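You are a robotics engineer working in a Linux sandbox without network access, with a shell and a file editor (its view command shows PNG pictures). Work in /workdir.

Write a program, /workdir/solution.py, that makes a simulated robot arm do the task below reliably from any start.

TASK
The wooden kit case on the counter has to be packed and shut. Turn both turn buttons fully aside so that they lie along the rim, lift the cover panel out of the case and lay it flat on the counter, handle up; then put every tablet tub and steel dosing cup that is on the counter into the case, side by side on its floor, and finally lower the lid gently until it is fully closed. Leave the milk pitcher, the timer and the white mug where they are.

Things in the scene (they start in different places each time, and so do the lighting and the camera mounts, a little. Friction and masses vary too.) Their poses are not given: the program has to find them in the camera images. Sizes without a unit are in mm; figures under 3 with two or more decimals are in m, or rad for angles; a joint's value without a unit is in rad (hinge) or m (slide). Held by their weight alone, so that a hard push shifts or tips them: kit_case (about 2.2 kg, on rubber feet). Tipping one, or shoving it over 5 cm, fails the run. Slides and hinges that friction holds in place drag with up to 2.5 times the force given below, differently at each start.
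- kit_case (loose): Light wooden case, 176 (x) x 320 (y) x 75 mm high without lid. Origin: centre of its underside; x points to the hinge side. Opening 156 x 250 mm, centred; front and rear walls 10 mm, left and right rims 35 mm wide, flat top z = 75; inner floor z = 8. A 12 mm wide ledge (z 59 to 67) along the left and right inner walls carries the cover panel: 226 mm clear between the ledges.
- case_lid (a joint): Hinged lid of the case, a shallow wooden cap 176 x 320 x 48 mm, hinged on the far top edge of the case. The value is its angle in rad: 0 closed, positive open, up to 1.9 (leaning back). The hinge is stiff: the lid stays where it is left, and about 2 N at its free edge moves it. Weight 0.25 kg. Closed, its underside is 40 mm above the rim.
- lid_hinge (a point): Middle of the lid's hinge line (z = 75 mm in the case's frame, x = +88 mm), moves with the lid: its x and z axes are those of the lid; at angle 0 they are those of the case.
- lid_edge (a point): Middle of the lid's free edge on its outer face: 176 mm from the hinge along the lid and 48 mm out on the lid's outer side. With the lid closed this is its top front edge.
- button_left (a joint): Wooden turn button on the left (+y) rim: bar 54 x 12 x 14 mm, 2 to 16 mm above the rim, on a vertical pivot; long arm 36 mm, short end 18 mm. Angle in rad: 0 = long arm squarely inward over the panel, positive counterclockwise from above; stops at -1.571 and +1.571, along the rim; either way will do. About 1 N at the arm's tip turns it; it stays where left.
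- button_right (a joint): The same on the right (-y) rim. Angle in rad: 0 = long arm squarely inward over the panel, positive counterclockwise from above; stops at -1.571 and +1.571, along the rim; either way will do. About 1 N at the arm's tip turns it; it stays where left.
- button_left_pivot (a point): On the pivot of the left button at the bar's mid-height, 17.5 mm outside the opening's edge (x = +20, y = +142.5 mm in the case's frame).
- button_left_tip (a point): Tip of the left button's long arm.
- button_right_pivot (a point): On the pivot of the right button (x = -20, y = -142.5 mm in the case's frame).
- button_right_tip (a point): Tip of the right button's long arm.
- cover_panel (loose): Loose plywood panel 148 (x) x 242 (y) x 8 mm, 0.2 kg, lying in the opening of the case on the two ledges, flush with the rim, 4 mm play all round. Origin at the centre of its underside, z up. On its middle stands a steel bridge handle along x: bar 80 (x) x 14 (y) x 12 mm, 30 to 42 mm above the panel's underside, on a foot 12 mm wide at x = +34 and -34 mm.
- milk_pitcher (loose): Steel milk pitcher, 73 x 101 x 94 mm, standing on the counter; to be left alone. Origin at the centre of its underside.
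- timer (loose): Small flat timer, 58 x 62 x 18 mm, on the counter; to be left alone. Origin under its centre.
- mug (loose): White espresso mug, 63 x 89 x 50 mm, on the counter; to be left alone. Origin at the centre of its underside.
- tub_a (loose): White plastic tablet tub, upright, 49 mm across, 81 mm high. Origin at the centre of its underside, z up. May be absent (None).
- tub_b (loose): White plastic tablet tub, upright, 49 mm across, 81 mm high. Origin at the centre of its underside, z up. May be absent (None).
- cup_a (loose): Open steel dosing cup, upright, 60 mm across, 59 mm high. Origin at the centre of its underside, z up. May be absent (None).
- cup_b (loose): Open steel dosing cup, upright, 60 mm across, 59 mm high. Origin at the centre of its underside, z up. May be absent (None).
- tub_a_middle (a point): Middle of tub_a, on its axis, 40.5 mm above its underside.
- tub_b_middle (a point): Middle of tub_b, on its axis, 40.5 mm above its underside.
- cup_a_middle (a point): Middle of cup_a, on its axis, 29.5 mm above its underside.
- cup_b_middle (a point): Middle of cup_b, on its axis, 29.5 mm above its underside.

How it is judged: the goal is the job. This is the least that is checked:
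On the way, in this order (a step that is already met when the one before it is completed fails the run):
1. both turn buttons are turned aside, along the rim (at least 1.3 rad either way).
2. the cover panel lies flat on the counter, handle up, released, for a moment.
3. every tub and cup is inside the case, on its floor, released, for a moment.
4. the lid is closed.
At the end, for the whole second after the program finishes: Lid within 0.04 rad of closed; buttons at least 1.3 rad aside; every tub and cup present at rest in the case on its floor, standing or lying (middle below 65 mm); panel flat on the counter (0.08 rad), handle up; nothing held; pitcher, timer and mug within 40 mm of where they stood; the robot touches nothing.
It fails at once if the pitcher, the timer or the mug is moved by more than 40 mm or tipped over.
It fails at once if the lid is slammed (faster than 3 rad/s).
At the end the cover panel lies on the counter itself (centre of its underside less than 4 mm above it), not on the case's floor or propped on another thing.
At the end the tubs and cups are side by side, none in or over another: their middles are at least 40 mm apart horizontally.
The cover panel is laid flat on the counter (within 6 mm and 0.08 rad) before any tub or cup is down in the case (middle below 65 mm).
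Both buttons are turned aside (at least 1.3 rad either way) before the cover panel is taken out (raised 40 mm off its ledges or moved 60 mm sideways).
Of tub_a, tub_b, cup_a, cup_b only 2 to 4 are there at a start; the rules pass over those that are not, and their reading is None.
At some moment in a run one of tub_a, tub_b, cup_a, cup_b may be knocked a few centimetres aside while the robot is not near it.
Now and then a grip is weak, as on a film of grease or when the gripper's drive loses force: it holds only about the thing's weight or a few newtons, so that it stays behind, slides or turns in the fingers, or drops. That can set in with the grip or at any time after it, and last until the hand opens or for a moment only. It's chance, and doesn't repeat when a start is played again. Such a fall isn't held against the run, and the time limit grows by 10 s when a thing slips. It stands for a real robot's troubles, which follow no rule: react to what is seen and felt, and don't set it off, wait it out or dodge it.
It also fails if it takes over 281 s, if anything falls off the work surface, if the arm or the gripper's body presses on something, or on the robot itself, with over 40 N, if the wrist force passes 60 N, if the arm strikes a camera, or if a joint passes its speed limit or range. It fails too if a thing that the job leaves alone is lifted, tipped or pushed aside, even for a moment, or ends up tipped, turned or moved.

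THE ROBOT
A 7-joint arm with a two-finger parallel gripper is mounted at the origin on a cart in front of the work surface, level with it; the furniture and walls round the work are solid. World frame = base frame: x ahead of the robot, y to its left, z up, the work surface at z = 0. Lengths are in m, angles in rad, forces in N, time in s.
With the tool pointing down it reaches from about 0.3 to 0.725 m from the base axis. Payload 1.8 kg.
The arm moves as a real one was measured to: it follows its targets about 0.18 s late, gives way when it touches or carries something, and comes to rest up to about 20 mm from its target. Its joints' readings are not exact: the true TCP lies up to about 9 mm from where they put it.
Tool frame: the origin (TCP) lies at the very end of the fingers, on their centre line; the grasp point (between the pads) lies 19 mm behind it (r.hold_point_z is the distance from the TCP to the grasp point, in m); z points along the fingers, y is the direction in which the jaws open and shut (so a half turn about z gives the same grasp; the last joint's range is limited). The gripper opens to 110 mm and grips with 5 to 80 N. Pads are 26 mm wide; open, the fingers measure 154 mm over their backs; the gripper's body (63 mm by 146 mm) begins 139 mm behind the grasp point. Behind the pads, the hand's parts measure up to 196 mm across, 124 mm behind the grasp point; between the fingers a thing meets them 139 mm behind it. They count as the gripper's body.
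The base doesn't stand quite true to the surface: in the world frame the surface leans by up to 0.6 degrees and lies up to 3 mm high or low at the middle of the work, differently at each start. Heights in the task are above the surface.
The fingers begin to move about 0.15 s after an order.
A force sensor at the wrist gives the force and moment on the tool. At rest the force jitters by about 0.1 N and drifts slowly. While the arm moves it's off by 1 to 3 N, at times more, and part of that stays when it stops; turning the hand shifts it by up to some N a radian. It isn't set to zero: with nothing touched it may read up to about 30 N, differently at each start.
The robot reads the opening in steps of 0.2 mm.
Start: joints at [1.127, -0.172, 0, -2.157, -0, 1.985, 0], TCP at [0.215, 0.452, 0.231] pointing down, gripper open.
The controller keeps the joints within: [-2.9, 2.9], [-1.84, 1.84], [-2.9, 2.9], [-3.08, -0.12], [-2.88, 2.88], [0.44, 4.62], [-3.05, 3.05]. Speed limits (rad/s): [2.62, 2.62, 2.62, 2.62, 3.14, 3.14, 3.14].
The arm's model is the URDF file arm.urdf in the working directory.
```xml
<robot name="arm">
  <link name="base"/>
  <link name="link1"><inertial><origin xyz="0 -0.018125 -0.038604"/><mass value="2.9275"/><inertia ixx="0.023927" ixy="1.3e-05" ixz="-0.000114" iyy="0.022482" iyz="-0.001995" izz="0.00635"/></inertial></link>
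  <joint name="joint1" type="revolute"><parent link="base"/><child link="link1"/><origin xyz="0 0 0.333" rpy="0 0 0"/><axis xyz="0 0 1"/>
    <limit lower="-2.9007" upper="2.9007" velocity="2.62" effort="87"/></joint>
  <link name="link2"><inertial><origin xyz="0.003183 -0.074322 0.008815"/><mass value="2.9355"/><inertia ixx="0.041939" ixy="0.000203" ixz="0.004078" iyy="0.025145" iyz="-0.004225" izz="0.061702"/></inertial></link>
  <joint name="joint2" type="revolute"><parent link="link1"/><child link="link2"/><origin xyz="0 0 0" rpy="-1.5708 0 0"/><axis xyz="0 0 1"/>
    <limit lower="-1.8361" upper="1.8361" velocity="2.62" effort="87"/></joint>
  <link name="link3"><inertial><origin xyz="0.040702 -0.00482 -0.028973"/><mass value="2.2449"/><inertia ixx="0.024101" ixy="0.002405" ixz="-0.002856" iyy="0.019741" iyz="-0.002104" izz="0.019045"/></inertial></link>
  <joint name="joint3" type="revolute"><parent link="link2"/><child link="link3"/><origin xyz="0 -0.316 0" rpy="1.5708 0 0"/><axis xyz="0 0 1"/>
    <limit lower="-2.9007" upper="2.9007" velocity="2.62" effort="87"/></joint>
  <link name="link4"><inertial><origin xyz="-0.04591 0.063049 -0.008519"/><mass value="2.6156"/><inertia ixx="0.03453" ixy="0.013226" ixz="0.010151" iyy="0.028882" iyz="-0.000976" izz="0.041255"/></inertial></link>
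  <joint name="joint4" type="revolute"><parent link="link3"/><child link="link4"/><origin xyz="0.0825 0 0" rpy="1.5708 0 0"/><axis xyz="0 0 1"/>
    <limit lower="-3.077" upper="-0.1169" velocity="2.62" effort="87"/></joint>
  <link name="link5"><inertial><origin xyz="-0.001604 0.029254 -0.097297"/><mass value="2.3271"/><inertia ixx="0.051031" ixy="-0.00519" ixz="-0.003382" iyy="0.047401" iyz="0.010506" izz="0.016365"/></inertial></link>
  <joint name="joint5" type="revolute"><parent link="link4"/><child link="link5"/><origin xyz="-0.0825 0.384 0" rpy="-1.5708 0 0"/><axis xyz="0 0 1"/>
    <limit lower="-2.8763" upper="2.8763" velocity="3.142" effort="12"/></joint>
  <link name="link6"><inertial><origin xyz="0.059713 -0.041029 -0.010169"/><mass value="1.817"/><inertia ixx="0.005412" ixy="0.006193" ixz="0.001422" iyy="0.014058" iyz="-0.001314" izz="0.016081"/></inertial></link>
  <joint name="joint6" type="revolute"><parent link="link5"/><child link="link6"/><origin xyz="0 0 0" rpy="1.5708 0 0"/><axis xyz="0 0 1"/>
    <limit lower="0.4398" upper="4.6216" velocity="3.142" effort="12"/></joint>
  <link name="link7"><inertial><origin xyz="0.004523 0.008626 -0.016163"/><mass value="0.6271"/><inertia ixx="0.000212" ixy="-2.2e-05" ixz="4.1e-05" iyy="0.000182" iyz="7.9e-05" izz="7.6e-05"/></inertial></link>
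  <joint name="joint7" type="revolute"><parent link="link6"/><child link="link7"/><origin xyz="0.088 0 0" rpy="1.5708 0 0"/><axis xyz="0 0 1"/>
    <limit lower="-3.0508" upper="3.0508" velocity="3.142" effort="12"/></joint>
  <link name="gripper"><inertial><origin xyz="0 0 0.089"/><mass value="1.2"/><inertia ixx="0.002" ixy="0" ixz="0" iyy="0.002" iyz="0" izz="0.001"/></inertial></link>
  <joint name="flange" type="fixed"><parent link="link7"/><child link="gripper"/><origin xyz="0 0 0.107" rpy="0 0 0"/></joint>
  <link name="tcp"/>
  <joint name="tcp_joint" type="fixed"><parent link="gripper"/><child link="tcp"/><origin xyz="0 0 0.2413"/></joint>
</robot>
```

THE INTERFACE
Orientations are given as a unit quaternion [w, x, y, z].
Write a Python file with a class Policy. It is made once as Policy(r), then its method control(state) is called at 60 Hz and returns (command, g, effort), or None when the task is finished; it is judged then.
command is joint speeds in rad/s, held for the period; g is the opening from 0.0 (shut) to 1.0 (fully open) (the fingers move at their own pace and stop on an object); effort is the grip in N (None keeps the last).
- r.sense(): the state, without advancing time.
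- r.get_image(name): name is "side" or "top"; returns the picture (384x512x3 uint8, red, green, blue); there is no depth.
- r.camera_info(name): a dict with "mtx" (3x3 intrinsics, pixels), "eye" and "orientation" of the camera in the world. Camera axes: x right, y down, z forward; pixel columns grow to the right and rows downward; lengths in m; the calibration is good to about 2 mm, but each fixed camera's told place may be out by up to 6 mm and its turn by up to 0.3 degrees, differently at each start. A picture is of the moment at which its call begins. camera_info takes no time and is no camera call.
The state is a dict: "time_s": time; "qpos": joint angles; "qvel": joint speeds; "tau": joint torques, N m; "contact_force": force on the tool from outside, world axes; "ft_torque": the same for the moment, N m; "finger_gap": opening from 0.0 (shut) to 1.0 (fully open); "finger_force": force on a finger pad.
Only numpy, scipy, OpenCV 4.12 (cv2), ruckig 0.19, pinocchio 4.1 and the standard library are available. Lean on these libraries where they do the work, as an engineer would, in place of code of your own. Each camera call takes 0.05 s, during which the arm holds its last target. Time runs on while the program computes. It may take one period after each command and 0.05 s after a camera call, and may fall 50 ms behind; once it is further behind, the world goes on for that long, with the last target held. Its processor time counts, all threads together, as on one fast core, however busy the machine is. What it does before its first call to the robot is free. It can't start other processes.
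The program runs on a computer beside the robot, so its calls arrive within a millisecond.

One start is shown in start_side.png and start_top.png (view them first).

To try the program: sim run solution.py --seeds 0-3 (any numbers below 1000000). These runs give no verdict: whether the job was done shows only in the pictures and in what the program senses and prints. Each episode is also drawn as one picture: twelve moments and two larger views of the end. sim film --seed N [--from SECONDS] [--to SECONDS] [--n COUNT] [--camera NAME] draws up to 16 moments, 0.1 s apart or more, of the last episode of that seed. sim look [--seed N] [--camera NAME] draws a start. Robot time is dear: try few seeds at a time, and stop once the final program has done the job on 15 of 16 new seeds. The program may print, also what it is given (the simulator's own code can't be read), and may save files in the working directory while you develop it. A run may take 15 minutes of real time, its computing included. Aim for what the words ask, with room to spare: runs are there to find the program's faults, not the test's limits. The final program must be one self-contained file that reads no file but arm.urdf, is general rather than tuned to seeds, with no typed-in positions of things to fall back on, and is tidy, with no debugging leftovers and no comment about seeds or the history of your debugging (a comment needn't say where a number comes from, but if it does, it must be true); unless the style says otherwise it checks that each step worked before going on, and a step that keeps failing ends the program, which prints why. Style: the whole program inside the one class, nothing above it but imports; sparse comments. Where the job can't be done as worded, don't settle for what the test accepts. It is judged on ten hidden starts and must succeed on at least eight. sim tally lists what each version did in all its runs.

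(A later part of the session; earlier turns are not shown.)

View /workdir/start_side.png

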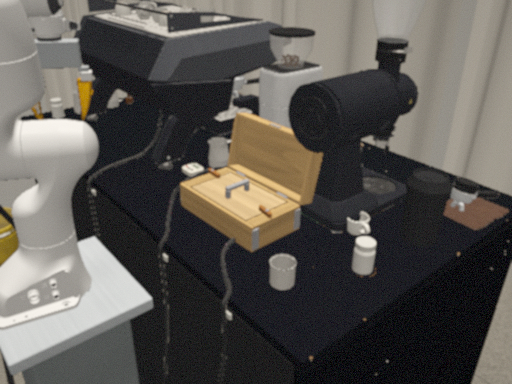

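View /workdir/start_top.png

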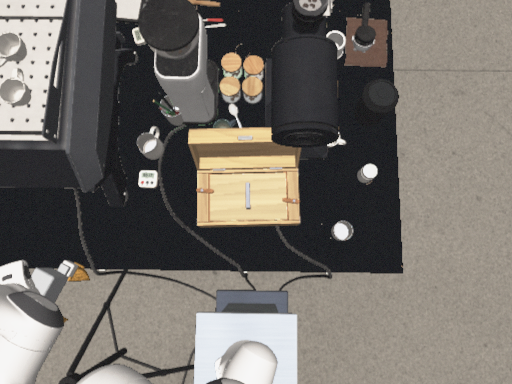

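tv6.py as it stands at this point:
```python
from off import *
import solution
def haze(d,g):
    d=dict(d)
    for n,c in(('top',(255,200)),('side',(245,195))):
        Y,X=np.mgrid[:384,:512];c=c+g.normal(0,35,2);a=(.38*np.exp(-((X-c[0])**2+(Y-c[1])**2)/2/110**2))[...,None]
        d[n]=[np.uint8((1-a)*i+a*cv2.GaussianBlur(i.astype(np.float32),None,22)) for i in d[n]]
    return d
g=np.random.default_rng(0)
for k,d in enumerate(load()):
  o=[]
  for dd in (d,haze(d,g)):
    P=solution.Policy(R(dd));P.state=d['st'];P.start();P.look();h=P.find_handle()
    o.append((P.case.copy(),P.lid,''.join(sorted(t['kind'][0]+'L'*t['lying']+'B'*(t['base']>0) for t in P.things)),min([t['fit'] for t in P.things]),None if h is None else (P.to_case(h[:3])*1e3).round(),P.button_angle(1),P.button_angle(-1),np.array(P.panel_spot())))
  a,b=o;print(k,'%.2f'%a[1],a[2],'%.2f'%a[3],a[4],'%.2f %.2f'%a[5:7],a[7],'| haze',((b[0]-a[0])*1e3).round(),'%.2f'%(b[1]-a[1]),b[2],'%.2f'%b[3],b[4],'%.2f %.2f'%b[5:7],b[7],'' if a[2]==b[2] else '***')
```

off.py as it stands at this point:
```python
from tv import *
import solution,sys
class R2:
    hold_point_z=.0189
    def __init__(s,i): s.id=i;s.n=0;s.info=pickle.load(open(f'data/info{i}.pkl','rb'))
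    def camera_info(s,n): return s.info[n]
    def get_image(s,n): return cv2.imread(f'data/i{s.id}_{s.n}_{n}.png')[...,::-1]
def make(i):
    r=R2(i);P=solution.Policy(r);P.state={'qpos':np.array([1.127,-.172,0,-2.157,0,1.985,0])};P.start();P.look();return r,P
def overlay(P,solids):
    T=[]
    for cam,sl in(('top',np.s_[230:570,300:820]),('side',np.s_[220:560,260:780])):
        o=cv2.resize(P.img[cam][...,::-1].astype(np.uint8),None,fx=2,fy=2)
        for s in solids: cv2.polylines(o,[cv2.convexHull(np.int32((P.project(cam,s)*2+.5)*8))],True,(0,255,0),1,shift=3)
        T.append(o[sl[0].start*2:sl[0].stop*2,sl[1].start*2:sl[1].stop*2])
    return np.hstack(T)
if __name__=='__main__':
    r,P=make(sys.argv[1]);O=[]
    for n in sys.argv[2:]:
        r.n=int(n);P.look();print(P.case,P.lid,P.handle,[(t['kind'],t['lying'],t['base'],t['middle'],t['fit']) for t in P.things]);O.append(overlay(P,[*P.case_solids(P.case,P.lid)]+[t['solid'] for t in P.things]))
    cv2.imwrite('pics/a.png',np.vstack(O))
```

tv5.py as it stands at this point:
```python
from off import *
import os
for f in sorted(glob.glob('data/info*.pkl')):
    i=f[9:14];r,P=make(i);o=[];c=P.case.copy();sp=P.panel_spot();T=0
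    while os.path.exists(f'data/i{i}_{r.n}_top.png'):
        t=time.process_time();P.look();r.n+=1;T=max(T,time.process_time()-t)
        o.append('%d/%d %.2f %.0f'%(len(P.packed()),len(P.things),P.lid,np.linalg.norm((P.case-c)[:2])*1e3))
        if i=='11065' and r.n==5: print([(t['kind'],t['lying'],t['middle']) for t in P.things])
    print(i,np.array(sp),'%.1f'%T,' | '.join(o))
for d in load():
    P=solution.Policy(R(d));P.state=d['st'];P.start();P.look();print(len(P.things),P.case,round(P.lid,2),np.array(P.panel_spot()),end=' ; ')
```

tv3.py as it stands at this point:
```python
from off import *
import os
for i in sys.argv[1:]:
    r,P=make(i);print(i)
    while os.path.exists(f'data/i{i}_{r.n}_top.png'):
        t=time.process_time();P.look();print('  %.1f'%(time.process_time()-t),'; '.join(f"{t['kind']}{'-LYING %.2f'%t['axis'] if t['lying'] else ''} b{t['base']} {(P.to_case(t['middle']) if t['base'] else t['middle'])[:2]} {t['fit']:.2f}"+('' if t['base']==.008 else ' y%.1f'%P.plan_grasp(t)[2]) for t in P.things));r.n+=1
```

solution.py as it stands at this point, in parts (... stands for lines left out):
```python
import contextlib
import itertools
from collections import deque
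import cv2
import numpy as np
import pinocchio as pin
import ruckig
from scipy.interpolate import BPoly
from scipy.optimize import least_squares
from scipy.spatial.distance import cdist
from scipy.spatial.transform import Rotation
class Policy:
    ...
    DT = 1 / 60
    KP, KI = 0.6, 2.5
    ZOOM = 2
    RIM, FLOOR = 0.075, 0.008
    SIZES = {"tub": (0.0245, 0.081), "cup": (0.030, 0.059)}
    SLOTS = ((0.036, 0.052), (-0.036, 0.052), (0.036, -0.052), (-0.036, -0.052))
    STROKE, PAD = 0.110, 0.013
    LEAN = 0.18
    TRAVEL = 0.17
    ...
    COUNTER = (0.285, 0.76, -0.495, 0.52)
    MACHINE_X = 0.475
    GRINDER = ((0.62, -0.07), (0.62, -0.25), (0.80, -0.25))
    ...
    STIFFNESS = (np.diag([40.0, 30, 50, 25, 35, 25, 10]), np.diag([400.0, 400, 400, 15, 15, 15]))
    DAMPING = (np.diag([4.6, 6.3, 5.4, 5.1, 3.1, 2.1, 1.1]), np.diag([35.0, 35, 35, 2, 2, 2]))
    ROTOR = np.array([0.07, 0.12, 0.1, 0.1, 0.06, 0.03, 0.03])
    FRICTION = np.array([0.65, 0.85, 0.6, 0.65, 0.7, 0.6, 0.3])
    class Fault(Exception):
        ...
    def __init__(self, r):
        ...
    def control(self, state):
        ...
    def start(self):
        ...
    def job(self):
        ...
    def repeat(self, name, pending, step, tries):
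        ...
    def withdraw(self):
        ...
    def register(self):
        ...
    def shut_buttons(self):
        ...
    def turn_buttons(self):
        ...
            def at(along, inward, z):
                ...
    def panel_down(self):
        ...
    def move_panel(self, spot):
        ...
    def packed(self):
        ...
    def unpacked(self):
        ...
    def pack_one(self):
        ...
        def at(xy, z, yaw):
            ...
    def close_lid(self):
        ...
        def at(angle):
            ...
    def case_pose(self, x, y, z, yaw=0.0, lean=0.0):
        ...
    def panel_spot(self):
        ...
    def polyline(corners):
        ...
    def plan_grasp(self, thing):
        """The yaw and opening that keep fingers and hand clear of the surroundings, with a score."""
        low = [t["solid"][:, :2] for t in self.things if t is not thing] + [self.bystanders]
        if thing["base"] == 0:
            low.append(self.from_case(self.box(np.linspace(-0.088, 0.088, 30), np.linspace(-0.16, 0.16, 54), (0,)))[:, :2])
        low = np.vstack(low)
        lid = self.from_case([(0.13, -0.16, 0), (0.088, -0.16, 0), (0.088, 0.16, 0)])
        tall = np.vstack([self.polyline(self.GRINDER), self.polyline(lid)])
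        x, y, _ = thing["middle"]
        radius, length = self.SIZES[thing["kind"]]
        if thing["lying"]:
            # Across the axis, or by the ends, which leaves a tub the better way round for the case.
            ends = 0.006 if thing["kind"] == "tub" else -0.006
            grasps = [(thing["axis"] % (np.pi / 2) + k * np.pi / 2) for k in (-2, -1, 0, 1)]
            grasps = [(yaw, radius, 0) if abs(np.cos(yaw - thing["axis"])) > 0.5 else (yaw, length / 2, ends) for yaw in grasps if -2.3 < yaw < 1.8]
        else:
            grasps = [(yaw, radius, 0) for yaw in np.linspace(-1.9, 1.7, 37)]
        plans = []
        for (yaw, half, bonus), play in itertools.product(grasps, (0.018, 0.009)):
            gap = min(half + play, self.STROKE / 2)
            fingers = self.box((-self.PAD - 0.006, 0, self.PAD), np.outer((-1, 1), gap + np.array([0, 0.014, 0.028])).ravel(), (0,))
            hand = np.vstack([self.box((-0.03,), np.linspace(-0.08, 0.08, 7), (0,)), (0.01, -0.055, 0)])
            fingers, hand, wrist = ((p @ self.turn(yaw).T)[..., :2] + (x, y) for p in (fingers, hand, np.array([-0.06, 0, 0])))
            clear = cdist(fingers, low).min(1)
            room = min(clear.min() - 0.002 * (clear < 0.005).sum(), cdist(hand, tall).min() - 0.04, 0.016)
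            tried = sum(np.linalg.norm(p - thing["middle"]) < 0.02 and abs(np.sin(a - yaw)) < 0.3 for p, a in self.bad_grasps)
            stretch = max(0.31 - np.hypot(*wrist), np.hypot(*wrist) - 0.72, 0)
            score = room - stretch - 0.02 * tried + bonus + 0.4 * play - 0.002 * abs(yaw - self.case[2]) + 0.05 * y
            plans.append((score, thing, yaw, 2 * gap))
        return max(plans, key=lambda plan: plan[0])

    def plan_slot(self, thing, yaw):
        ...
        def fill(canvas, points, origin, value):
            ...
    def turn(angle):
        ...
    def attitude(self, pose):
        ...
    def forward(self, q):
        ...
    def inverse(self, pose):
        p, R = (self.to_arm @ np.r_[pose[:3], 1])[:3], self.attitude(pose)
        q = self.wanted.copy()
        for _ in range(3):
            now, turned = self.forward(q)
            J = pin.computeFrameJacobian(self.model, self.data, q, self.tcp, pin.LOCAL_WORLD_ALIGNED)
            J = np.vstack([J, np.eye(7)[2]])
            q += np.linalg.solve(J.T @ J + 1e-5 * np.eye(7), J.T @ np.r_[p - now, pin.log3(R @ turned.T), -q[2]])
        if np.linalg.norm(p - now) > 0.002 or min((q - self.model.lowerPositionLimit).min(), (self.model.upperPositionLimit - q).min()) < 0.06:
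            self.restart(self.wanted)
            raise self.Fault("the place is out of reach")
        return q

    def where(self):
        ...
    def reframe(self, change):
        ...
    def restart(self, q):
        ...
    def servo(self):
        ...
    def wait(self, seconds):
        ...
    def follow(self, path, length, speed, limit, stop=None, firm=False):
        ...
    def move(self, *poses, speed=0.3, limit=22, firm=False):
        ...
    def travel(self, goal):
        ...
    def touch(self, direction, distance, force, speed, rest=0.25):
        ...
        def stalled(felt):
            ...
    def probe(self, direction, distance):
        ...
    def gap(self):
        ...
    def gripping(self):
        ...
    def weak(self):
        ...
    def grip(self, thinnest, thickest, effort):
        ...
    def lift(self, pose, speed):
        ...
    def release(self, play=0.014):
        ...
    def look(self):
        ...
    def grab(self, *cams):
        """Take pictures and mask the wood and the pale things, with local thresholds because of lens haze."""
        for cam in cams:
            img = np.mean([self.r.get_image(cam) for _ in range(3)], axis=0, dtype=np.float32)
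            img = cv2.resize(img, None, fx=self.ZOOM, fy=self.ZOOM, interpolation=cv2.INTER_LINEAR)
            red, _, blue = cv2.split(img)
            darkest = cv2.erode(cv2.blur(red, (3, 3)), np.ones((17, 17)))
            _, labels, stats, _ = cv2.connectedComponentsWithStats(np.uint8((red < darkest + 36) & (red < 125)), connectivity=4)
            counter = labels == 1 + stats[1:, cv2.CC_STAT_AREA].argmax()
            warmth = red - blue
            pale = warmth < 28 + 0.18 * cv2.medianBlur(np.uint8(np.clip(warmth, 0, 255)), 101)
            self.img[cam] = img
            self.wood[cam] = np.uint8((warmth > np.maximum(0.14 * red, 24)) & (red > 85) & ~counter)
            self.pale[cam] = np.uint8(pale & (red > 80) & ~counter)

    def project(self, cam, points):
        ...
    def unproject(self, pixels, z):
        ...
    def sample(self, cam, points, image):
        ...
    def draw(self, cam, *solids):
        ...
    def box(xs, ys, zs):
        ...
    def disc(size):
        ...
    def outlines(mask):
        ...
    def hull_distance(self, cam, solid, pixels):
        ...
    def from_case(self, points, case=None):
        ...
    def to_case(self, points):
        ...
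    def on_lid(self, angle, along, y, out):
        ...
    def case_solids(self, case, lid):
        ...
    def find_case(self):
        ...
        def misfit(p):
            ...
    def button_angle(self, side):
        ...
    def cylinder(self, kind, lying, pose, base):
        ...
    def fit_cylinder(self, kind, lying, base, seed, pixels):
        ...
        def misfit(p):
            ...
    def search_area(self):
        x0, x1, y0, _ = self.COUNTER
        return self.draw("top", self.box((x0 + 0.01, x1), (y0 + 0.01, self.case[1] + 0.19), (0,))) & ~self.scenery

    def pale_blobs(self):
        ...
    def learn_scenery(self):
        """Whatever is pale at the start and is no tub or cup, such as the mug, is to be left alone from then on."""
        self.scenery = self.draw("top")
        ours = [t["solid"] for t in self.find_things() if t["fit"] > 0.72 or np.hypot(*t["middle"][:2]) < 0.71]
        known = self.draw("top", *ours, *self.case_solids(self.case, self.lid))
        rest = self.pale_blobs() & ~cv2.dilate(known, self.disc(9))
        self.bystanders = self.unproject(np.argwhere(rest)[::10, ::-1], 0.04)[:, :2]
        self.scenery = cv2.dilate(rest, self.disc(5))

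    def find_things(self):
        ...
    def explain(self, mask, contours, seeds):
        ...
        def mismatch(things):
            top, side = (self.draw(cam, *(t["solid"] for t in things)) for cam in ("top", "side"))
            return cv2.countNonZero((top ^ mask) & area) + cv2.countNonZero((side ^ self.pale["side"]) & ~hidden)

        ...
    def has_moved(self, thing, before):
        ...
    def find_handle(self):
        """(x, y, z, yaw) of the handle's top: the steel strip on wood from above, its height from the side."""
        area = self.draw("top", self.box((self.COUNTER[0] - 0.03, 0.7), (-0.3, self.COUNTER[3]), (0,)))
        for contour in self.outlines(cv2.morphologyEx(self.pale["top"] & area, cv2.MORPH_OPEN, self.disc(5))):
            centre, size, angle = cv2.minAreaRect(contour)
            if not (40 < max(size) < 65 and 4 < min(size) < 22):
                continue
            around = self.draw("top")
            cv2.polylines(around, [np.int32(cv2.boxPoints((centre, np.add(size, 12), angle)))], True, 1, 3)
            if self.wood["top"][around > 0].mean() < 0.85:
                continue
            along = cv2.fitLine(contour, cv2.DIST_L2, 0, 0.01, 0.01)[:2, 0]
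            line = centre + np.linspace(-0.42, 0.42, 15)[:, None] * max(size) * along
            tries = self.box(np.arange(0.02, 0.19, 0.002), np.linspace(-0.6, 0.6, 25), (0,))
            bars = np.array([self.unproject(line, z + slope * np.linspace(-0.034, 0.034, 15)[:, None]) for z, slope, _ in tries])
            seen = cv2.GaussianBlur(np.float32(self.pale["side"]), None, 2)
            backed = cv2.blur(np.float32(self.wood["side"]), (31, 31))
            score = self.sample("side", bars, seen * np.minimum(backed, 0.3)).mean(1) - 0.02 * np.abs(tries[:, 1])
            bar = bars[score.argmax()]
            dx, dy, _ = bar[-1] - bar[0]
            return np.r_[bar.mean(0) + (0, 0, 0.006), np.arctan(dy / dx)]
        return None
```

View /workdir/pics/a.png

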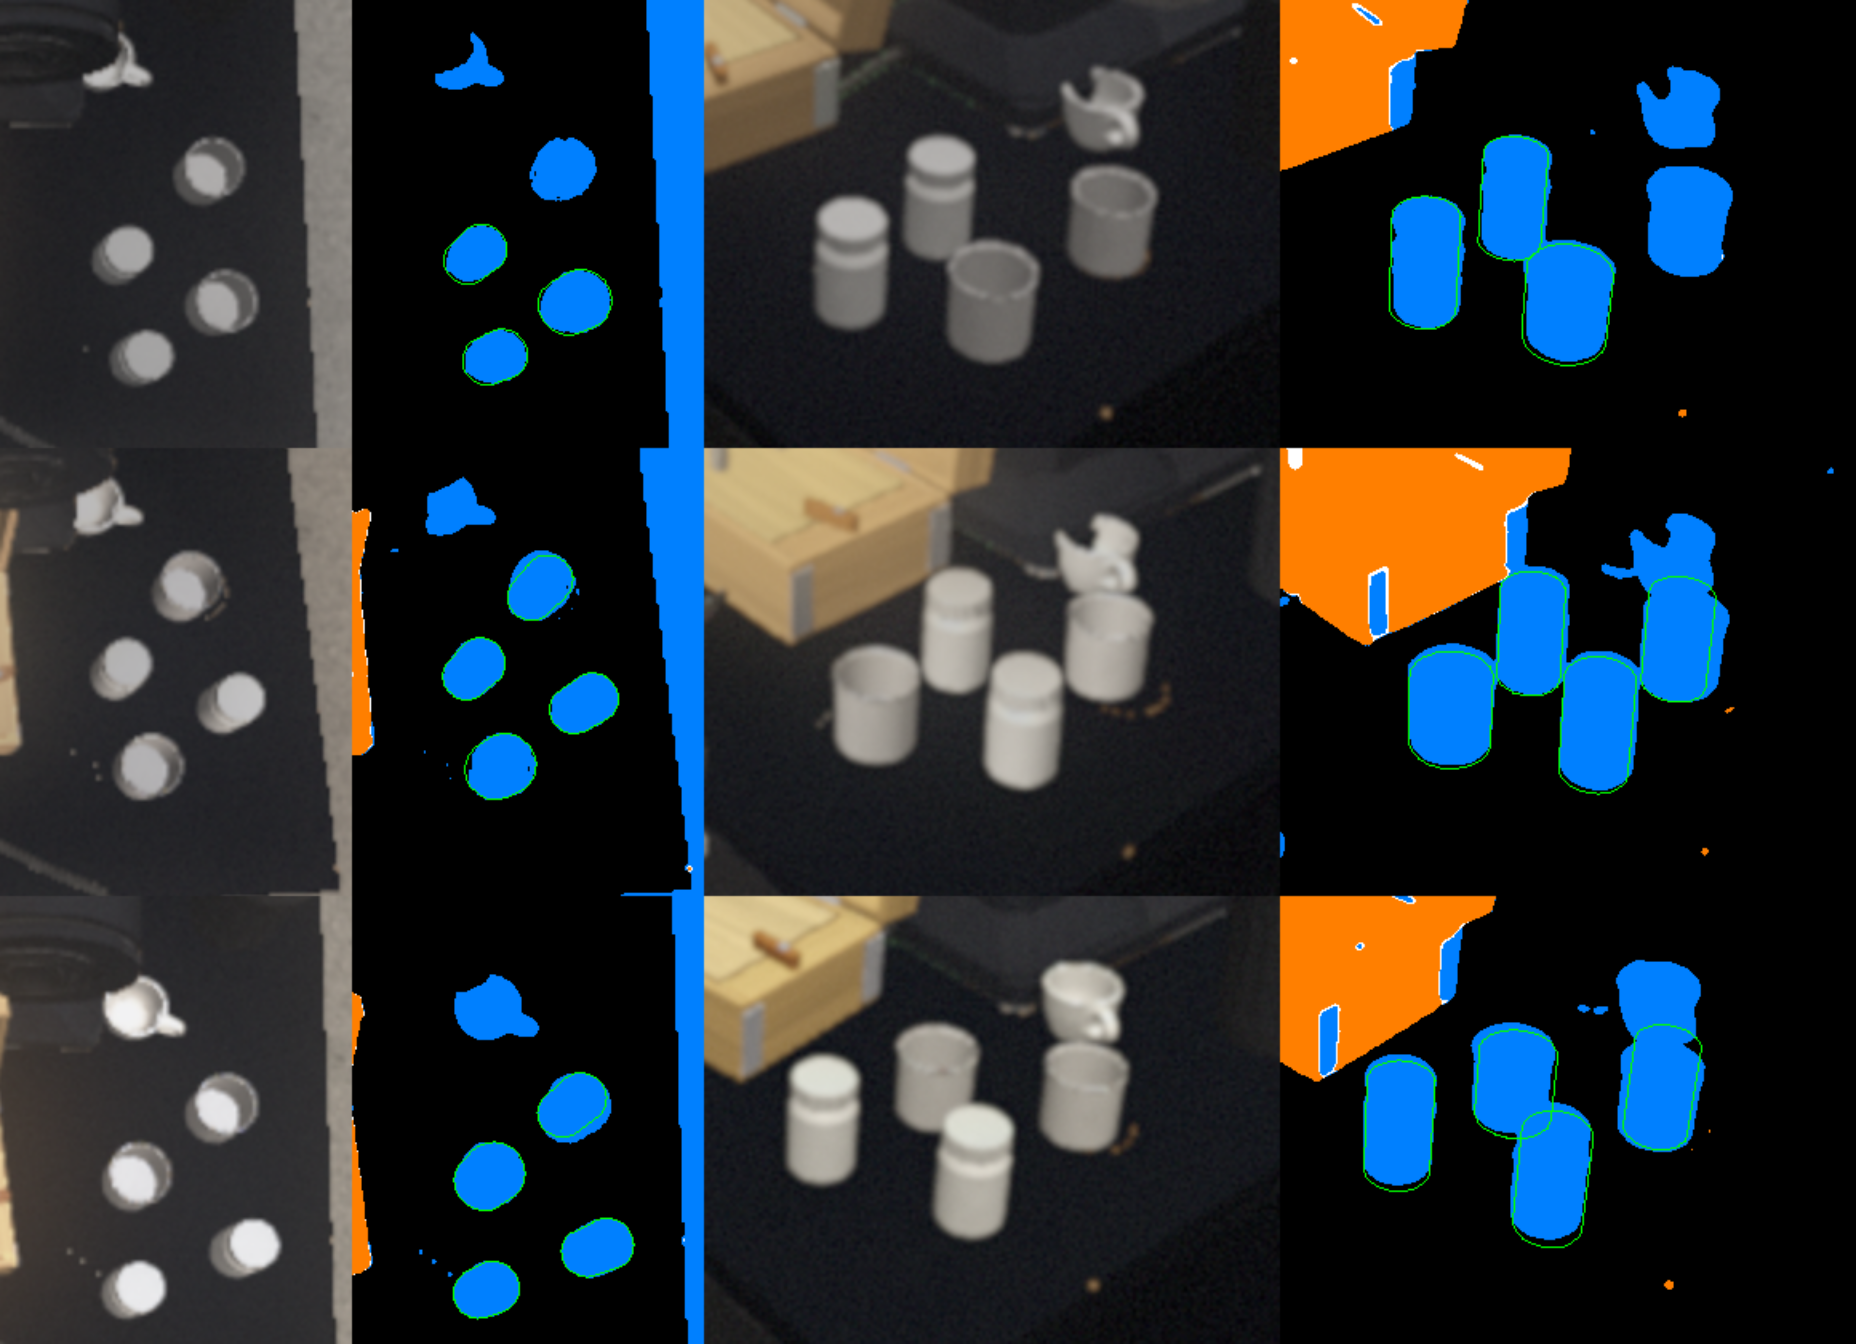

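```bash
cd /workdir; python3 - <<'E'
s=open('solution.py').read()
def rep(a,b):
    global s
    assert s.count(a)==1,a
    s=s.replace(a,b)
rep("return cv2.countNonZero((top ^ mask) & area)","return 4 * cv2.countNonZero((top ^ mask) & area)")
rep('''if t["fit"] > 0.72 or np.hypot(*t["middle"][:2]) < 0.71]''','''if t["fit"] > 0.8 or t["middle"][0] < self.GRINDER[0][0] + 0.03]''')
rep('''"""Whatever is pale at the start and is no tub or cup, such as the mug, is to be left alone from then on."""''','''"""Pale things back by the grinder that fit no tub or cup, such as the mug, are left alone from then on."""''')
rep('''        return self.draw("top", self.box((x0 + 0.01, x1), (y0 + 0.01, self.case[1] + 0.19), (0,))) & ~self.scenery
''','''        area = self.draw("top", self.box((x0 + 0.01, x1), (y0 + 0.01, self.case[1] + 0.19), (0,)))
        return area & ~self.scenery & ~self.draw("top", self.case_solids(self.case, self.lid)[1])
''')
rep("np.uint8(pale & (red > 80) & ~counter)","np.uint8(pale & (warmth < 0.3 * red) & (red > 80) & ~counter)")
open('solution.py','w').write(s)
E
OMP_NUM_THREADS=1 python3 tv6.py | awk '{print $1,$3,$4,($0~/\*\*\*/?"***":""),($0~/None/?"NONE":"")}' | tr '\n' ';'; echo;  OMP_NUM_THREADS=1 python3 tv5.py | grep -v ';' | sed 's/ 1\.[0-9][0-9] [012]//g'; OMP_NUM_THREADS=1 python3 tv3.py 14800 26691 44464 | cut -c1-200
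cat > tv7.py <<'E'
from off import *
import os,solution
src=open('tv6.py').read();exec(src[src.index('def haze'):src.index('for k,d')])
class RH(R2):
    def get_image(s,n):
        return haze({k:[R2.get_image(s,k)] for k in('top','side')},np.random.default_rng(int(s.id)))[n][0]
for f in sorted(glob.glob('data/info*.pkl')):
    i=f[9:14];o=[]
    for C in (R2,RH):
        r=C(i);P=solution.Policy(r);P.state={'qpos':np.array([1.127,-.172,0,-2.157,0,1.985,0])};P.start();l=[];hs=[]
        while os.path.exists(f'data/i{i}_{r.n}_top.png'):
            P.look();r.n+=1;l.append('%d/%d'%(len(P.packed()),len(P.things)))
            if r.n<5 and not P.packed(): h=P.find_handle();hs.append(None if h is None else round(h[2]*1e3))
        o.append((l,hs))
    print(i,'same' if o[0][0]==o[1][0] else (o[0][0],o[1][0]),o[0][1],o[1][1])
E
OMP_NUM_THREADS=1 python3 tv7.py
```

```text
0 cctt 0.92  ;1 ctt 0.98  ;2 ct 0.95  ;3 ctt 1.00  ;4 cctt 0.92  ;5 cctt 0.93  ;6 ct 1.00  ;7 ctt 0.87  ;8 ctt 0.95  ;9 ctt 0.97  ;10 cct 0.95  ;11 tt 1.00  ;12 cctt 0.98  ;13 cctt 0.92  ;14 cctt 0.95  ;15 tt 0.98  ;16 cctt 0.93  ;17 ct 0.92  ;18 cc 0.97  ;19 ct 0.90  ;20 ct 0.92  ;21 cc 0.95  ;22 ct 0.97  ;23 cctt 0.93  ;24 ct 0.96  ;25 cctt 0.89  ;26 cctt 0.97  ;27 cctt 0.92  ;28 ct 0.90  ;29 cctt 0.95  ;30 cct 0.95  ;31 cctt 0.95  ;32 cctt 0.86  ;33 ctt 0.98  ;34 cctt 0.93  ;35 ctt 0.92  ;36 ctt 1.00  ;37 ct 0.93  ;38 cct 0.93  ;39 ct 1.00  ;40 cctt 0.88  ;41 cctt 0.87 *** ;42 cctt 0.85  ;43 cctt 0.92  ;44 ct 0.96  ;45 ctt 0.95  ;46 cctt 0.87  ;47 ct 0.93  ;48 cctt 0.97  ;49 ct 1.00  ;50 ctt 0.90  ;51 cctt 0.97  ;52 cct 0.93  ;53 cc 0.92  ;54 cctt 0.90 *** ;55 ct 1.00  ;56 cctt 0.93  ;57 ct 0.95  ;58 ct 0.98  ;59 ctt 0.89  ;60 ct 0.95  ;61 cctt 0.97  ;62 cctt 0.90  ;63 cctt 0.95  ;
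[('tub', True, array([ 0.399, -0.195,  0.025])), ('tub', False, array([ 0.518, -0.412,  0.04 ]))]
11065 [0.375 0.373] 0.3 0/2 | 0/2 | 0/2 | 0/2 | 0/2 | 1/2 | 1/2 | 2/2
14800 [0.375 0.376] 0.4 0/4 | 0/4 | 0/4 | 1/4 | 2/4 | 3/4 | 4/4 | 0/0 0.03 0 | 0/0 0.03 0 | 0/0 0.03 0
22657 [0.37  0.369] 0.4 0/3 | 0/3 | 0/3 | 1/3 | 2/3 | 3/3 | 0/0 0.02 1
26691 [0.37  0.357] 0.5 0/3 | 0/3 | 0/3 | 0/3 | 0/3 | 1/3 | 1/3 | 2/3 | 3/3
27418 [0.375 0.368] 0.6 0/4 | 0/4 | 0/4 | 1/4 | 2/4 | 3/4 | 4/4 | 0/0 0.05 0 | 0/0 0.05 0 | 0/0 0.05 0
37219 [0.37  0.373] 0.3 0/2 | 0/2 | 0/2 | 1/2 | 2/2 | 0/0 0.05 1
38440 [0.375 0.364] 0.4 0/3 | 0/3 | 0/3 | 0/3 | 1/3 | 2/3 | 3/3
41763 [0.375 0.368] 0.3 0/2 | 0/2
44464 [0.38  0.374] 0.5 0/3 | 0/3 | 0/3 | 0/3 | 0/3 | 1/3 | 1/3 | 2/3 | 2/3 | 3/3
54794 [0.375 0.371] 0.5 0/3 | 0/3 | 0/3 | 0/3 | 1/3 | 2/3 | 2/3 | 3/3
60695 [0.375 0.37 ] 0.6 0/4 | 0/4 | 0/4 | 1/4 | 1/4 | 2/4 | 3/4 | 4/4 | 0/0 0.04 0
65476 [0.37  0.367] 0.3 0/2 | 0/2 | 0/2 | 0/2 | 0/2 | 1/2 | 1/2 | 2/2
78133 [0.375 0.366] 0.6 0/4 | 0/4 | 0/4 | 0/4 | 0/4 | 1/4 | 2/4 | 3/4 | 4/4 | 0/4 | 0/4 | 0/4 | 0/4
82698 [0.38  0.378] 0.3 0/3 | 0/3
98727 [0.375 0.359] 0.4 0/3 | 0/3
98771 [0.375 0.363] 0.5 0/3 | 0/3 | 0/3 | 1/3 | 2/3 | 3/3 | 0/0 0.02 1
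14800
  0.4 cup b0.0 [ 0.418 -0.301] 0.95 y0.0; cup b0.0 [ 0.581 -0.389] 0.95 y-0.2; tub b0.0 [ 0.471 -0.397] 1.00 y-0.1; tub b0.0 [ 0.532 -0.309] 0.98 y-0.1
  0.4 cup b0.0 [ 0.418 -0.301] 0.91 y0.0; cup b0.0 [ 0.581 -0.389] 0.95 y-0.2; tub b0.0 [ 0.471 -0.397] 1.00 y-0.1; tub b0.0 [ 0.532 -0.309] 0.98 y-0.1
  0.4 cup b0.0 [ 0.418 -0.301] 0.91 y0.0; cup b0.0 [ 0.581 -0.389] 0.93 y-0.2; tub b0.0 [ 0.471 -0.397] 1.00 y-0.1; tub b0.0 [ 0.532 -0.309] 0.96 y-0.1
  0.4 cup b0.0 [ 0.581 -0.389] 0.93 y-0.2; cup b0.008 [0.022 0.055] 0.94; tub b0.0 [ 0.532 -0.309] 0.98 y-0.1; tub b0.0 [ 0.471 -0.397] 1.00 y0.1
  0.4 cup b0.0 [ 0.581 -0.389] 0.95 y0.1; cup b0.008 [0.022 0.055] 0.92; tub b0.0 [ 0.471 -0.397] 1.00 y0.1; tub b0.008 [-0.048  0.054] 1.00
  0.4 cup b0.008 [ 0.023 -0.052] 0.94; cup b0.008 [0.022 0.053] 0.92; tub b0.0 [ 0.471 -0.397] 0.93 y0.1; tub b0.008 [-0.048  0.052] 0.93
  0.4 cup b0.008 [ 0.022 -0.052] 0.94; cup b0.008 [0.022 0.053] 0.92; tub b0.008 [-0.048  0.052] 0.98; tub b0.008 [-0.05  -0.051] 0.84
  0.2 
  0.2 
  0.2 
26691
  0.4 cup b0.0 [ 0.393 -0.316] 0.97 y0.1; tub b0.0 [ 0.458 -0.408] 1.00 y0.0; tub b0.0 [ 0.579 -0.395] 1.00 y0.1
  0.4 cup b0.0 [ 0.399 -0.244] 0.93 y0.1; tub b0.0 [ 0.458 -0.408] 1.00 y0.1; tub b0.0 [ 0.579 -0.395] 1.00 y0.1
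  0.4 cup b0.0 [ 0.399 -0.244] 0.97 y0.1; tub b0.0 [ 0.458 -0.408] 1.00 y0.1; tub b0.0 [ 0.579 -0.395] 1.00 y0.1
  0.4 cup b0.0 [ 0.399 -0.244] 0.97 y0.1; tub b0.0 [ 0.458 -0.408] 1.00 y0.1; tub b0.0 [ 0.579 -0.395] 1.00 y0.1
  0.4 cup-LYING -1.09 b0.0 [ 0.47  -0.302] 1.00 y-1.1; tub b0.0 [ 0.458 -0.408] 1.00 y0.5; tub b0.0 [ 0.579 -0.395] 1.00 y0.1
  0.4 cup-LYING 0.08 b0.008 [0.044 0.051] 0.88; tub b0.0 [ 0.458 -0.408] 1.00 y0.1; tub b0.0 [ 0.579 -0.395] 1.00 y0.1
  0.5 cup-LYING 0.08 b0.008 [0.044 0.051] 0.87; tub b0.0 [ 0.458 -0.408] 1.00 y0.1; tub-LYING 1.61 b0.0 [ 0.474 -0.218] 0.97 y0.0
  0.4 cup-LYING 0.09 b0.008 [0.044 0.051] 0.93; tub b0.0 [ 0.458 -0.408] 1.00 y0.1; tub-LYING -1.47 b0.008 [-0.032  0.044] 1.00
  0.4 cup-LYING -0.37 b0.008 [0.04  0.086] 0.73; tub-LYING -1.22 b0.008 [0.025 0.01 ] 1.00; tub-LYING -1.39 b0.008 [-0.052  0.045] 0.66
44464
  0.4 cup b0.0 [ 0.393 -0.297] 0.97 y-0.1; cup b0.0 [ 0.462 -0.392] 0.95 y-0.1; tub b0.0 [ 0.509 -0.286] 0.94 y0.1
  0.4 cup b0.0 [ 0.393 -0.297] 0.97 y-0.1; cup b0.0 [ 0.514 -0.378] 0.90 y-0.7; tub b0.0 [ 0.509 -0.286] 0.96 y-1.0
  0.4 cup b0.0 [ 0.394 -0.297] 0.93 y-0.1; cup b0.0 [ 0.514 -0.378] 0.90 y-0.7; tub b0.0 [ 0.509 -0.286] 0.94 y-1.0
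  0.5 cup b0.0 [ 0.393 -0.297] 0.97 y-0.1; cup b0.0 [ 0.514 -0.378] 0.92 y-0.7; tub b0.0 [ 0.509 -0.286] 0.94 y-1.0
  0.5 cup b0.0 [ 0.514 -0.378] 0.93 y-0.7; cup-LYING -1.82 b0.0 [ 0.371 -0.339] 1.00 y1.3; tub b0.0 [ 0.509 -0.286] 0.94 y-1.0
  0.4 cup b0.0 [ 0.514 -0.378] 0.90 y-0.1; cup-LYING -1.82 b0.0 [ 0.371 -0.339] 1.00 y1.3; tub b0.008 [0.042 0.053] 0.88
  0.4 cup-LYING -1.82 b0.0 [ 0.371 -0.339] 1.00 y1.3; cup-LYING -1.69 b0.0 [ 0.412 -0.273] 1.00 y-1.7; tub b0.008 [0.042 0.053] 0.88
  0.4 cup-LYING -1.82 b0.0 [ 0.371 -0.339] 1.00 y1.3; cup-LYING -0.14 b0.008 [-0.028  0.053] 1.00; tub b0.008 [0.042 0.053] 0.90
  0.4 cup-LYING -0.15 b0.008 [-0.028  0.053] 1.00; cup-LYING 0.52 b0.0 [ 0.395 -0.235] 0.80 y0.5; tub b0.008 [0.042 0.053] 0.88
  0.4 cup-LYING -0.14 b0.008 [-0.027  0.053] 1.00; cup-LYING -0.15 b0.008 [ 0.032 -0.051] 0.99; tub b0.008 [0.042 0.053] 0.88
11065 same [108, 108, 126, 42] [108, 106, 194, 42]
14800 same [108, 108, 42] [108, 108, 40]
22657 same [106, 106, 42] [106, 106, 42]
26691 same [106, 106, 40, 40] [92, 92, 26, 26]
27418 same [108, 108, 44] [108, 108, 44]
37219 same [106, 106, 40] [112, 112, 48]
38440 same [110, 110, 128, 44] [108, 108, 128, 42]
41763 same [108, 108] [108, 108]
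44464 same [108, 108, 86, 38] [108, 108, 86, 38]
54794 same [108, 108, 42, 42] [108, 108, 42, 42]
60695 same [106, 106, 42] [106, 106, 42]
65476 same [108, 108, 78, 44] [108, 108, 76, 42]
78133 same [108, 108, 86, 44] [106, 106, 84, 42]
82698 same [110, 110] [106, 106]
98727 same [108, 108] [108, 108]
98771 same [106, 106, 38] [106, 106, 38]
```

```bash
cd /workdir; python3 - <<'E'
s=open('solution.py').read()
def rep(a,b):
    global s
    assert s.count(a)==1,a
    s=s.replace(a,b)
i=s.index("            grasps = [(thing[\"axis\"] %");j=s.index("        else:\n            grasps = [(yaw, radius, 0) for yaw in np.lin")
s=s[:i]+'''            yaws = thing["axis"] % (np.pi / 2) + np.pi / 2 * np.arange(-2, 2)
            grasps = [(yaw, radius, 0) if abs(np.cos(yaw - thing["axis"])) > 0.5 else (yaw, length / 2, ends)
                      for yaw in yaws if -2.3 < yaw < 1.8]
'''+s[j:]
rep('''        if np.linalg.norm(p - now) > 0.002 or min((q - self.model.lowerPositionLimit).min(), (self.model.upperPositionLimit - q).min()) < 0.06:''','''        spare = np.minimum(q - self.model.lowerPositionLimit, self.model.upperPositionLimit - q).min()
        if np.linalg.norm(p - now) > 0.002 or spare < 0.06:''')
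i=s.index('            seen = cv2.GaussianBlur');j=s.index("            bar = bars[score")
s=s[:i]+'''            seen = cv2.GaussianBlur(np.float32(self.pale["side"]), None, 2)
            backed = np.minimum(cv2.blur(np.float32(self.wood["side"]), (31, 31)), 0.3)
            score = self.sample("side", bars, seen * backed).mean(1) - 0.02 * np.abs(tries[:, 1])
'''+s[j:]
open('solution.py','w').write(s)
E
sed -n '/# Vision/,$p' solution.py; sim run solution.py --seeds 212,215,400-405
```

```text
    # Vision

    def look(self):
        self.grab("top", "side")
        self.find_case()
        if self.scenery is None:
            self.learn_scenery()
        self.things = self.find_things()

    def grab(self, *cams):
        """Take pictures and mask the wood and the pale things, with local thresholds because of lens haze."""
        for cam in cams:
            img = np.mean([self.r.get_image(cam) for _ in range(3)], axis=0, dtype=np.float32)
            img = cv2.resize(img, None, fx=self.ZOOM, fy=self.ZOOM, interpolation=cv2.INTER_LINEAR)
            red, _, blue = cv2.split(img)
            darkest = cv2.erode(cv2.blur(red, (3, 3)), np.ones((17, 17)))
            _, labels, stats, _ = cv2.connectedComponentsWithStats(np.uint8((red < darkest + 36) & (red < 125)), connectivity=4)
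            counter = labels == 1 + stats[1:, cv2.CC_STAT_AREA].argmax()
            warmth = red - blue
            pale = warmth < 28 + 0.18 * cv2.medianBlur(np.uint8(np.clip(warmth, 0, 255)), 101)
            self.img[cam] = img
            self.wood[cam] = np.uint8((warmth > np.maximum(0.14 * red, 24)) & (red > 85) & ~counter)
            self.pale[cam] = np.uint8(pale & (warmth < 0.3 * red) & (red > 80) & ~counter)

    def project(self, cam, points):
        K, R, eye = self.cams[cam]
        u = (points - eye) @ (R @ K.T)
        return u[..., :2] / u[..., 2:]

    def unproject(self, pixels, z):
        K, R, eye = self.cams["top"]
        ray = np.insert(np.asarray(pixels, float), 2, 1.0, axis=-1) @ (R @ np.linalg.inv(K)).T
        return eye + ray * (z - eye[2]) / ray[..., 2:]

    def sample(self, cam, points, image):
        u = np.float32(self.project(cam, points))
        return cv2.remap(image, u[..., 0], u[..., 1], cv2.INTER_LINEAR)

    def draw(self, cam, *solids):
        canvas = np.zeros_like(self.pale[cam])
        for solid in solids:
            cv2.fillConvexPoly(canvas, cv2.convexHull(np.int32(self.project(cam, solid) * 8)), 1, shift=3)
        return canvas

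    @staticmethod
    def box(xs, ys, zs):
        return np.array(list(itertools.product(xs, ys, zs)), float)

    @staticmethod
    def disc(size):
        return cv2.getStructuringElement(cv2.MORPH_ELLIPSE, (size, size))

    @staticmethod
    def outlines(mask):
        contours, _ = cv2.findContours(mask, cv2.RETR_EXTERNAL, cv2.CHAIN_APPROX_NONE)
        return [c[:, 0] for c in sorted(contours, key=cv2.contourArea, reverse=True)]

    def hull_distance(self, cam, solid, pixels):
        """Signed distance of boundary pixels from the silhouette of a convex solid."""
        u = self.project(cam, solid)
        u = u[cv2.convexHull(np.float32(u), returnPoints=False)[:, 0]]
        edge = np.roll(u, -1, axis=0) - u
        normal = edge[:, ::-1] * [1, -1] / np.linalg.norm(edge, axis=1, keepdims=True)
        return (pixels @ normal.T - (u * normal).sum(1)).max(1) + 0.5

    def from_case(self, points, case=None):
        x, y, yaw = self.case if case is None else case
        return np.asarray(points, float) @ self.turn(yaw).T + [x, y, 0]

    def to_case(self, points):
        return (np.asarray(points, float) - [*self.case[:2], 0]) @ self.turn(self.case[2])

    def on_lid(self, angle, along, y, out):
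        c, s = np.cos(angle), np.sin(angle)
        return np.array([0.088 - along * c + out * s, y, self.RIM + along * s + out * c])

    def case_solids(self, case, lid):
        cap = [self.on_lid(lid, *p) for p in self.box((0, 0.176), (-0.16, 0.16), (0, 0.048))]
        return self.from_case(self.box((-0.088, 0.088), (-0.16, 0.16), (0, self.RIM)), case), self.from_case(cap, case)

    def find_case(self):
        """Fit the case and its lid to the wood's outline; at first, also shift the side camera to agree with the top one."""
        edges = {cam: self.outlines(self.wood[cam])[0][::4] for cam in self.cams}
        first = self.case is None
        if first:
            rim = self.unproject(edges["top"], self.RIM)
            self.first_fit = np.array([rim[:, 0].min() + 0.1, np.median(rim[:, 1]), 0.0, 1.7])

        def misfit(p):
            solids = self.case_solids(p[:3], p[3])
            views = (("top", edges["top"]), ("side", edges["side"] - (1000 * p[4:] if first else 0)))
            return np.concatenate([np.minimum(*[self.hull_distance(cam, s, px) for s in solids]) for cam, px in views])

        fits = []
        for lid, scales in ((self.first_fit[3], (6, 1)), (self.first_fit[3], (1,)), (0.0, (1,)), (0.9, (6, 1))):
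            p = np.r_[self.first_fit[:3], lid, [0, 0] if first else []]
            for scale in scales:
                fit = least_squares(misfit, p, loss="cauchy", f_scale=scale, x_scale=[1, 1, 6, 6, 1, 1][:len(p)], ftol=1e-4, max_nfev=40)
                p = fit.x
            if -0.2 < p[3] < 2.05:
                fits.append(fit)
        fit = min(fits, key=lambda f: f.cost, default=None)
        if fit is None or np.mean(np.abs(fit.fun) < 2) < 0.25:
            raise self.Fault("the case cannot be made out in the pictures")
        self.case, self.lid = fit.x[:3], fit.x[3]
        if first:
            self.first_fit = fit.x[:4]
            self.cams["side"][0][:2, 2] += 1000 * fit.x[4:]

    def button_angle(self, side):
        """The direction of the reddest bar that passes by the button's pivot."""
        pivot = np.array([0.02 * side, 0.1425 * side, self.RIM + 0.014])
        bar = self.box((-0.015, -0.012, -0.009, *np.linspace(0.012, 0.033, 8)), (-0.0045, 0, 0.0045), (0,))
        bars = bar + self.box((0,), np.linspace(-0.004, 0.004, 9), (0,))[:, None]
        angles = np.linspace(-1.9, 1.9, 153)
        points = np.vstack([pivot + bars @ self.turn(a - side * np.pi / 2).T for a in angles])
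        rgb = self.sample("top", self.from_case(points), self.img["top"])
        tone = np.clip(rgb[..., 1] / rgb[..., 0], 0.7, 0.9).mean(1).reshape(len(angles), -1).min(1)
        weight = np.maximum(0.7 * tone.min() + 0.3 * np.median(tone) - tone, 1e-9)
        return np.average(angles, weights=weight * (np.abs(angles - angles[tone.argmin()]) < 0.4))

    def cylinder(self, kind, lying, pose, base):
        radius, height = self.SIZES[kind]
        a = np.linspace(0, 2 * np.pi, 20, endpoint=False)
        ring = radius * np.c_[np.cos(a), np.sin(a), 0 * a]
        points = np.vstack([ring - [0, 0, height / 2], ring + [0, 0, height / 2]])
        if lying:
            points = points[:, ::-1] @ self.turn(pose[2]).T
        return points + [pose[0], pose[1], base + (radius if lying else height / 2)]

    def fit_cylinder(self, kind, lying, base, seed, pixels):
        """Fits of one shape to an outline: one if standing, one for each of several directions if lying."""
        def misfit(p):
            return self.hull_distance("top", self.cylinder(kind, lying, p, base), pixels)

        middle = self.unproject(seed, base + 0.03)[:2]
        for start in [np.r_[middle, yaw] for yaw in (-1.2, -0.4, 0.4, 1.2)] if lying else [middle]:
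            fit = least_squares(misfit, start, loss="cauchy", x_scale=[0.01, 0.01, 0.3][:len(start)], ftol=1e-3, max_nfev=15)
            solid = self.cylinder(kind, lying, fit.x, base)
            yield dict(kind=kind, lying=lying, base=base, seed=seed, solid=solid, middle=solid.mean(0),
                       axis=fit.x[2] if lying else None, fit=np.mean(np.abs(fit.fun) < 1.5))

    def search_area(self):
        x0, x1, y0, _ = self.COUNTER
        area = self.draw("top", self.box((x0 + 0.01, x1), (y0 + 0.01, self.case[1] + 0.19), (0,)))
        return area & ~self.scenery & ~self.draw("top", self.case_solids(self.case, self.lid)[1])

    def pale_blobs(self):
        mask = cv2.morphologyEx(self.pale["top"] & self.search_area(), cv2.MORPH_OPEN, self.disc(7))
        # Edge pixels against wood take its tint.
        return mask | cv2.dilate(mask, self.disc(3)) & self.wood["top"]

    def learn_scenery(self):
        """Pale things back by the grinder that fit no tub or cup, such as the mug, are left alone from then on."""
        self.scenery = self.draw("top")
        ours = [t["solid"] for t in self.find_things() if t["fit"] > 0.8 or t["middle"][0] < self.GRINDER[0][0] + 0.03]
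        known = self.draw("top", *ours, *self.case_solids(self.case, self.lid))
        rest = self.pale_blobs() & ~cv2.dilate(known, self.disc(9))
        self.bystanders = self.unproject(np.argwhere(rest)[::10, ::-1], 0.04)[:, :2]
        self.scenery = cv2.dilate(rest, self.disc(5))

    def find_things(self):
        """The tubs and cups in sight, one for each thick spot of the pale blobs in the top view."""
        mask = self.pale_blobs()
        contours = self.outlines(mask)
        cv2.drawContours(mask, contours, -1, 1, -1)
        depth = cv2.distanceTransform(mask, cv2.DIST_L2, 5)
        seeds = []
        while depth.max() > 11:
            seeds.append(cv2.minMaxLoc(depth)[3])
            cv2.circle(depth, seeds[-1], 27, 0, -1)
        while True:
            things = self.explain(mask, contours, seeds)
            doubles = [b for a, b in itertools.combinations(things, 2) if np.linalg.norm(a["middle"] - b["middle"]) < 0.04]
            if not doubles:
                return things
            seeds.remove(doubles[0]["seed"])

    def explain(self, mask, contours, seeds):
        """For each seed, the standing or lying tub or cup that best matches both views."""
        options, area = [], self.search_area()
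        inner = cv2.erode(area, self.disc(5))
        for i, seed in enumerate(seeds):
            pixels = max(contours, key=lambda c: cv2.pointPolygonTest(c, seed, False))[::2]
            pixels = pixels[(cdist(pixels, seeds).argmin(1) == i) & (inner[pixels[:, 1], pixels[:, 0]] > 0)]
            x, y, _ = np.abs(self.to_case(self.unproject(seed, 0.05)))
            if x > 0.095 or y > 0.165:
                bases = (0.0,)
            else:
                bases = (self.FLOOR,) if x < 0.062 and y < 0.1 else (self.FLOOR, self.RIM)
            if len(pixels) > 10:
                shapes = itertools.product(self.SIZES, (False, True), bases)
                options.append([fit for shape in shapes for fit in self.fit_cylinder(*shape, seed, pixels)])
        walls = (self.box((-0.088, -0.078), (-0.16, 0.16), (0, self.RIM)), self.box((-0.088, 0.088), (-0.16, -0.125), (0, self.RIM)))
        hidden = self.draw("side", *map(self.from_case, walls))

        def mismatch(things):
            top, side = (self.draw(cam, *(t["solid"] for t in things)) for cam in ("top", "side"))
            return 4 * cv2.countNonZero((top ^ mask) & area) + cv2.countNonZero((side ^ self.pale["side"]) & ~hidden)

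        things = [max(o, key=lambda t: t["fit"]) for o in options]
        for i in 2 * list(range(len(things))):
            things[i] = min(options[i], key=lambda t: mismatch(things[:i] + [t] + things[i + 1:]))
        return things

    def has_moved(self, thing, before):
        """With the hand above a thing, see from the side whether it is still where it was."""
        self.grab("side")
        inside = self.draw("side", thing["solid"])
        ring = cv2.dilate(inside, self.disc(21)) & ~inside
        gone = inside & before & ~self.pale["side"] & ~self.wood["side"]
        come = ring & ~before & self.pale["side"]
        return gone.sum() + come.sum() > 0.12 * inside.sum()

    def find_handle(self):
        """(x, y, z, yaw) of the handle's top: the steel strip on wood from above, its height from the side."""
        area = self.draw("top", self.box((self.COUNTER[0] - 0.03, 0.7), (-0.3, self.COUNTER[3]), (0,)))
        for contour in self.outlines(cv2.morphologyEx(self.pale["top"] & area, cv2.MORPH_OPEN, self.disc(5))):
            centre, size, angle = cv2.minAreaRect(contour)
            if not (40 < max(size) < 65 and 4 < min(size) < 22):
                continue
            around = self.draw("top")
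            cv2.polylines(around, [np.int32(cv2.boxPoints((centre, np.add(size, 12), angle)))], True, 1, 3)
            if self.wood["top"][around > 0].mean() < 0.85:
                continue
            along = cv2.fitLine(contour, cv2.DIST_L2, 0, 0.01, 0.01)[:2, 0]
            line = centre + np.linspace(-0.42, 0.42, 15)[:, None] * max(size) * along
            tries = self.box(np.arange(0.02, 0.19, 0.002), np.linspace(-0.6, 0.6, 25), (0,))
            bars = np.array([self.unproject(line, z + slope * np.linspace(-0.034, 0.034, 15)[:, None]) for z, slope, _ in tries])
            seen = cv2.GaussianBlur(np.float32(self.pale["side"]), None, 2)
            backed = np.minimum(cv2.blur(np.float32(self.wood["side"]), (31, 31)), 0.3)
            score = self.sample("side", bars, seen * backed).mean(1) - 0.02 * np.abs(tries[:, 1])
            bar = bars[score.argmax()]
            dx, dy, _ = bar[-1] - bar[0]
            return np.r_[bar.mean(0) + (0, 0, 0.006), np.arctan(dy / dx)]
        return None
seed 212: ran (160.94 s, 2.61 s of it while the program computed)
  peaks (forces smoothed over 0.04 s; joint_speed as a share of its limit): {'wrist_N': 13.93, 'joint_speed': 0.38}
  printed:
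    Lid shut on 4 of 4 things.
seed 215: ran (123.74 s, 1.29 s of it while the program computed)
  peaks (forces smoothed over 0.04 s; joint_speed as a share of its limit): {'wrist_N': 13.95, 'joint_speed': 0.38}
  printed:
    Lid shut on 2 of 2 things.
seed 400: ran (176.52 s, 2.84 s of it while the program computed)
  peaks (forces smoothed over 0.04 s; joint_speed as a share of its limit): {'wrist_N': 17.5, 'joint_speed': 0.39}
  printed:
    70 s, packing: the grip is weak
    Lid shut on 4 of 4 things.
seed 401: ran (141.58 s, 1.65 s of it while the program computed)
  peaks (forces smoothed over 0.04 s; joint_speed as a share of its limit): {'wrist_N': 14.34, 'joint_speed': 0.38}
  printed:
    Lid shut on 3 of 3 things.
seed 402: ran (162.48 s, 2.6 s of it while the program computed)
  peaks (forces smoothed over 0.04 s; joint_speed as a share of its limit): {'wrist_N': 13.12, 'joint_speed': 0.38}
  printed:
    Lid shut on 4 of 4 things.
seed 403: ran (140.32 s, 1.84 s of it while the program computed)
  peaks (forces smoothed over 0.04 s; joint_speed as a share of its limit): {'wrist_N': 15.76, 'joint_speed': 0.39}
  printed:
    Lid shut on 3 of 3 things.
seed 404: ran (161.52 s, 2.43 s of it while the program computed)
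  peaks (forces smoothed over 0.04 s; joint_speed as a share of its limit): {'wrist_N': 15.79, 'joint_speed': 0.38}
  printed:
    Lid shut on 4 of 4 things.
seed 405: ran (121.51 s, 1.26 s of it while the program computed)
  peaks (forces smoothed over 0.04 s; joint_speed as a share of its limit): {'wrist_N': 16.59, 'joint_speed': 0.39}
  printed:
    Lid shut on 2 of 2 things.
seed 212 drawn, picture: /workdir/pics/film_119_212.png
seed 215 drawn, picture: /workdir/pics/film_119_215.png
seed 400 drawn, picture: /workdir/pics/film_119_400.png
seed 401 drawn, picture: /workdir/pics/film_119_401.png
seed 402 drawn, picture: /workdir/pics/film_119_402.png
seed 403 drawn, picture: /workdir/pics/film_119_403.png
seed 404 drawn, picture: /workdir/pics/film_119_404.png
seed 405 drawn, picture: /workdir/pics/film_119_405.png
8 run
```

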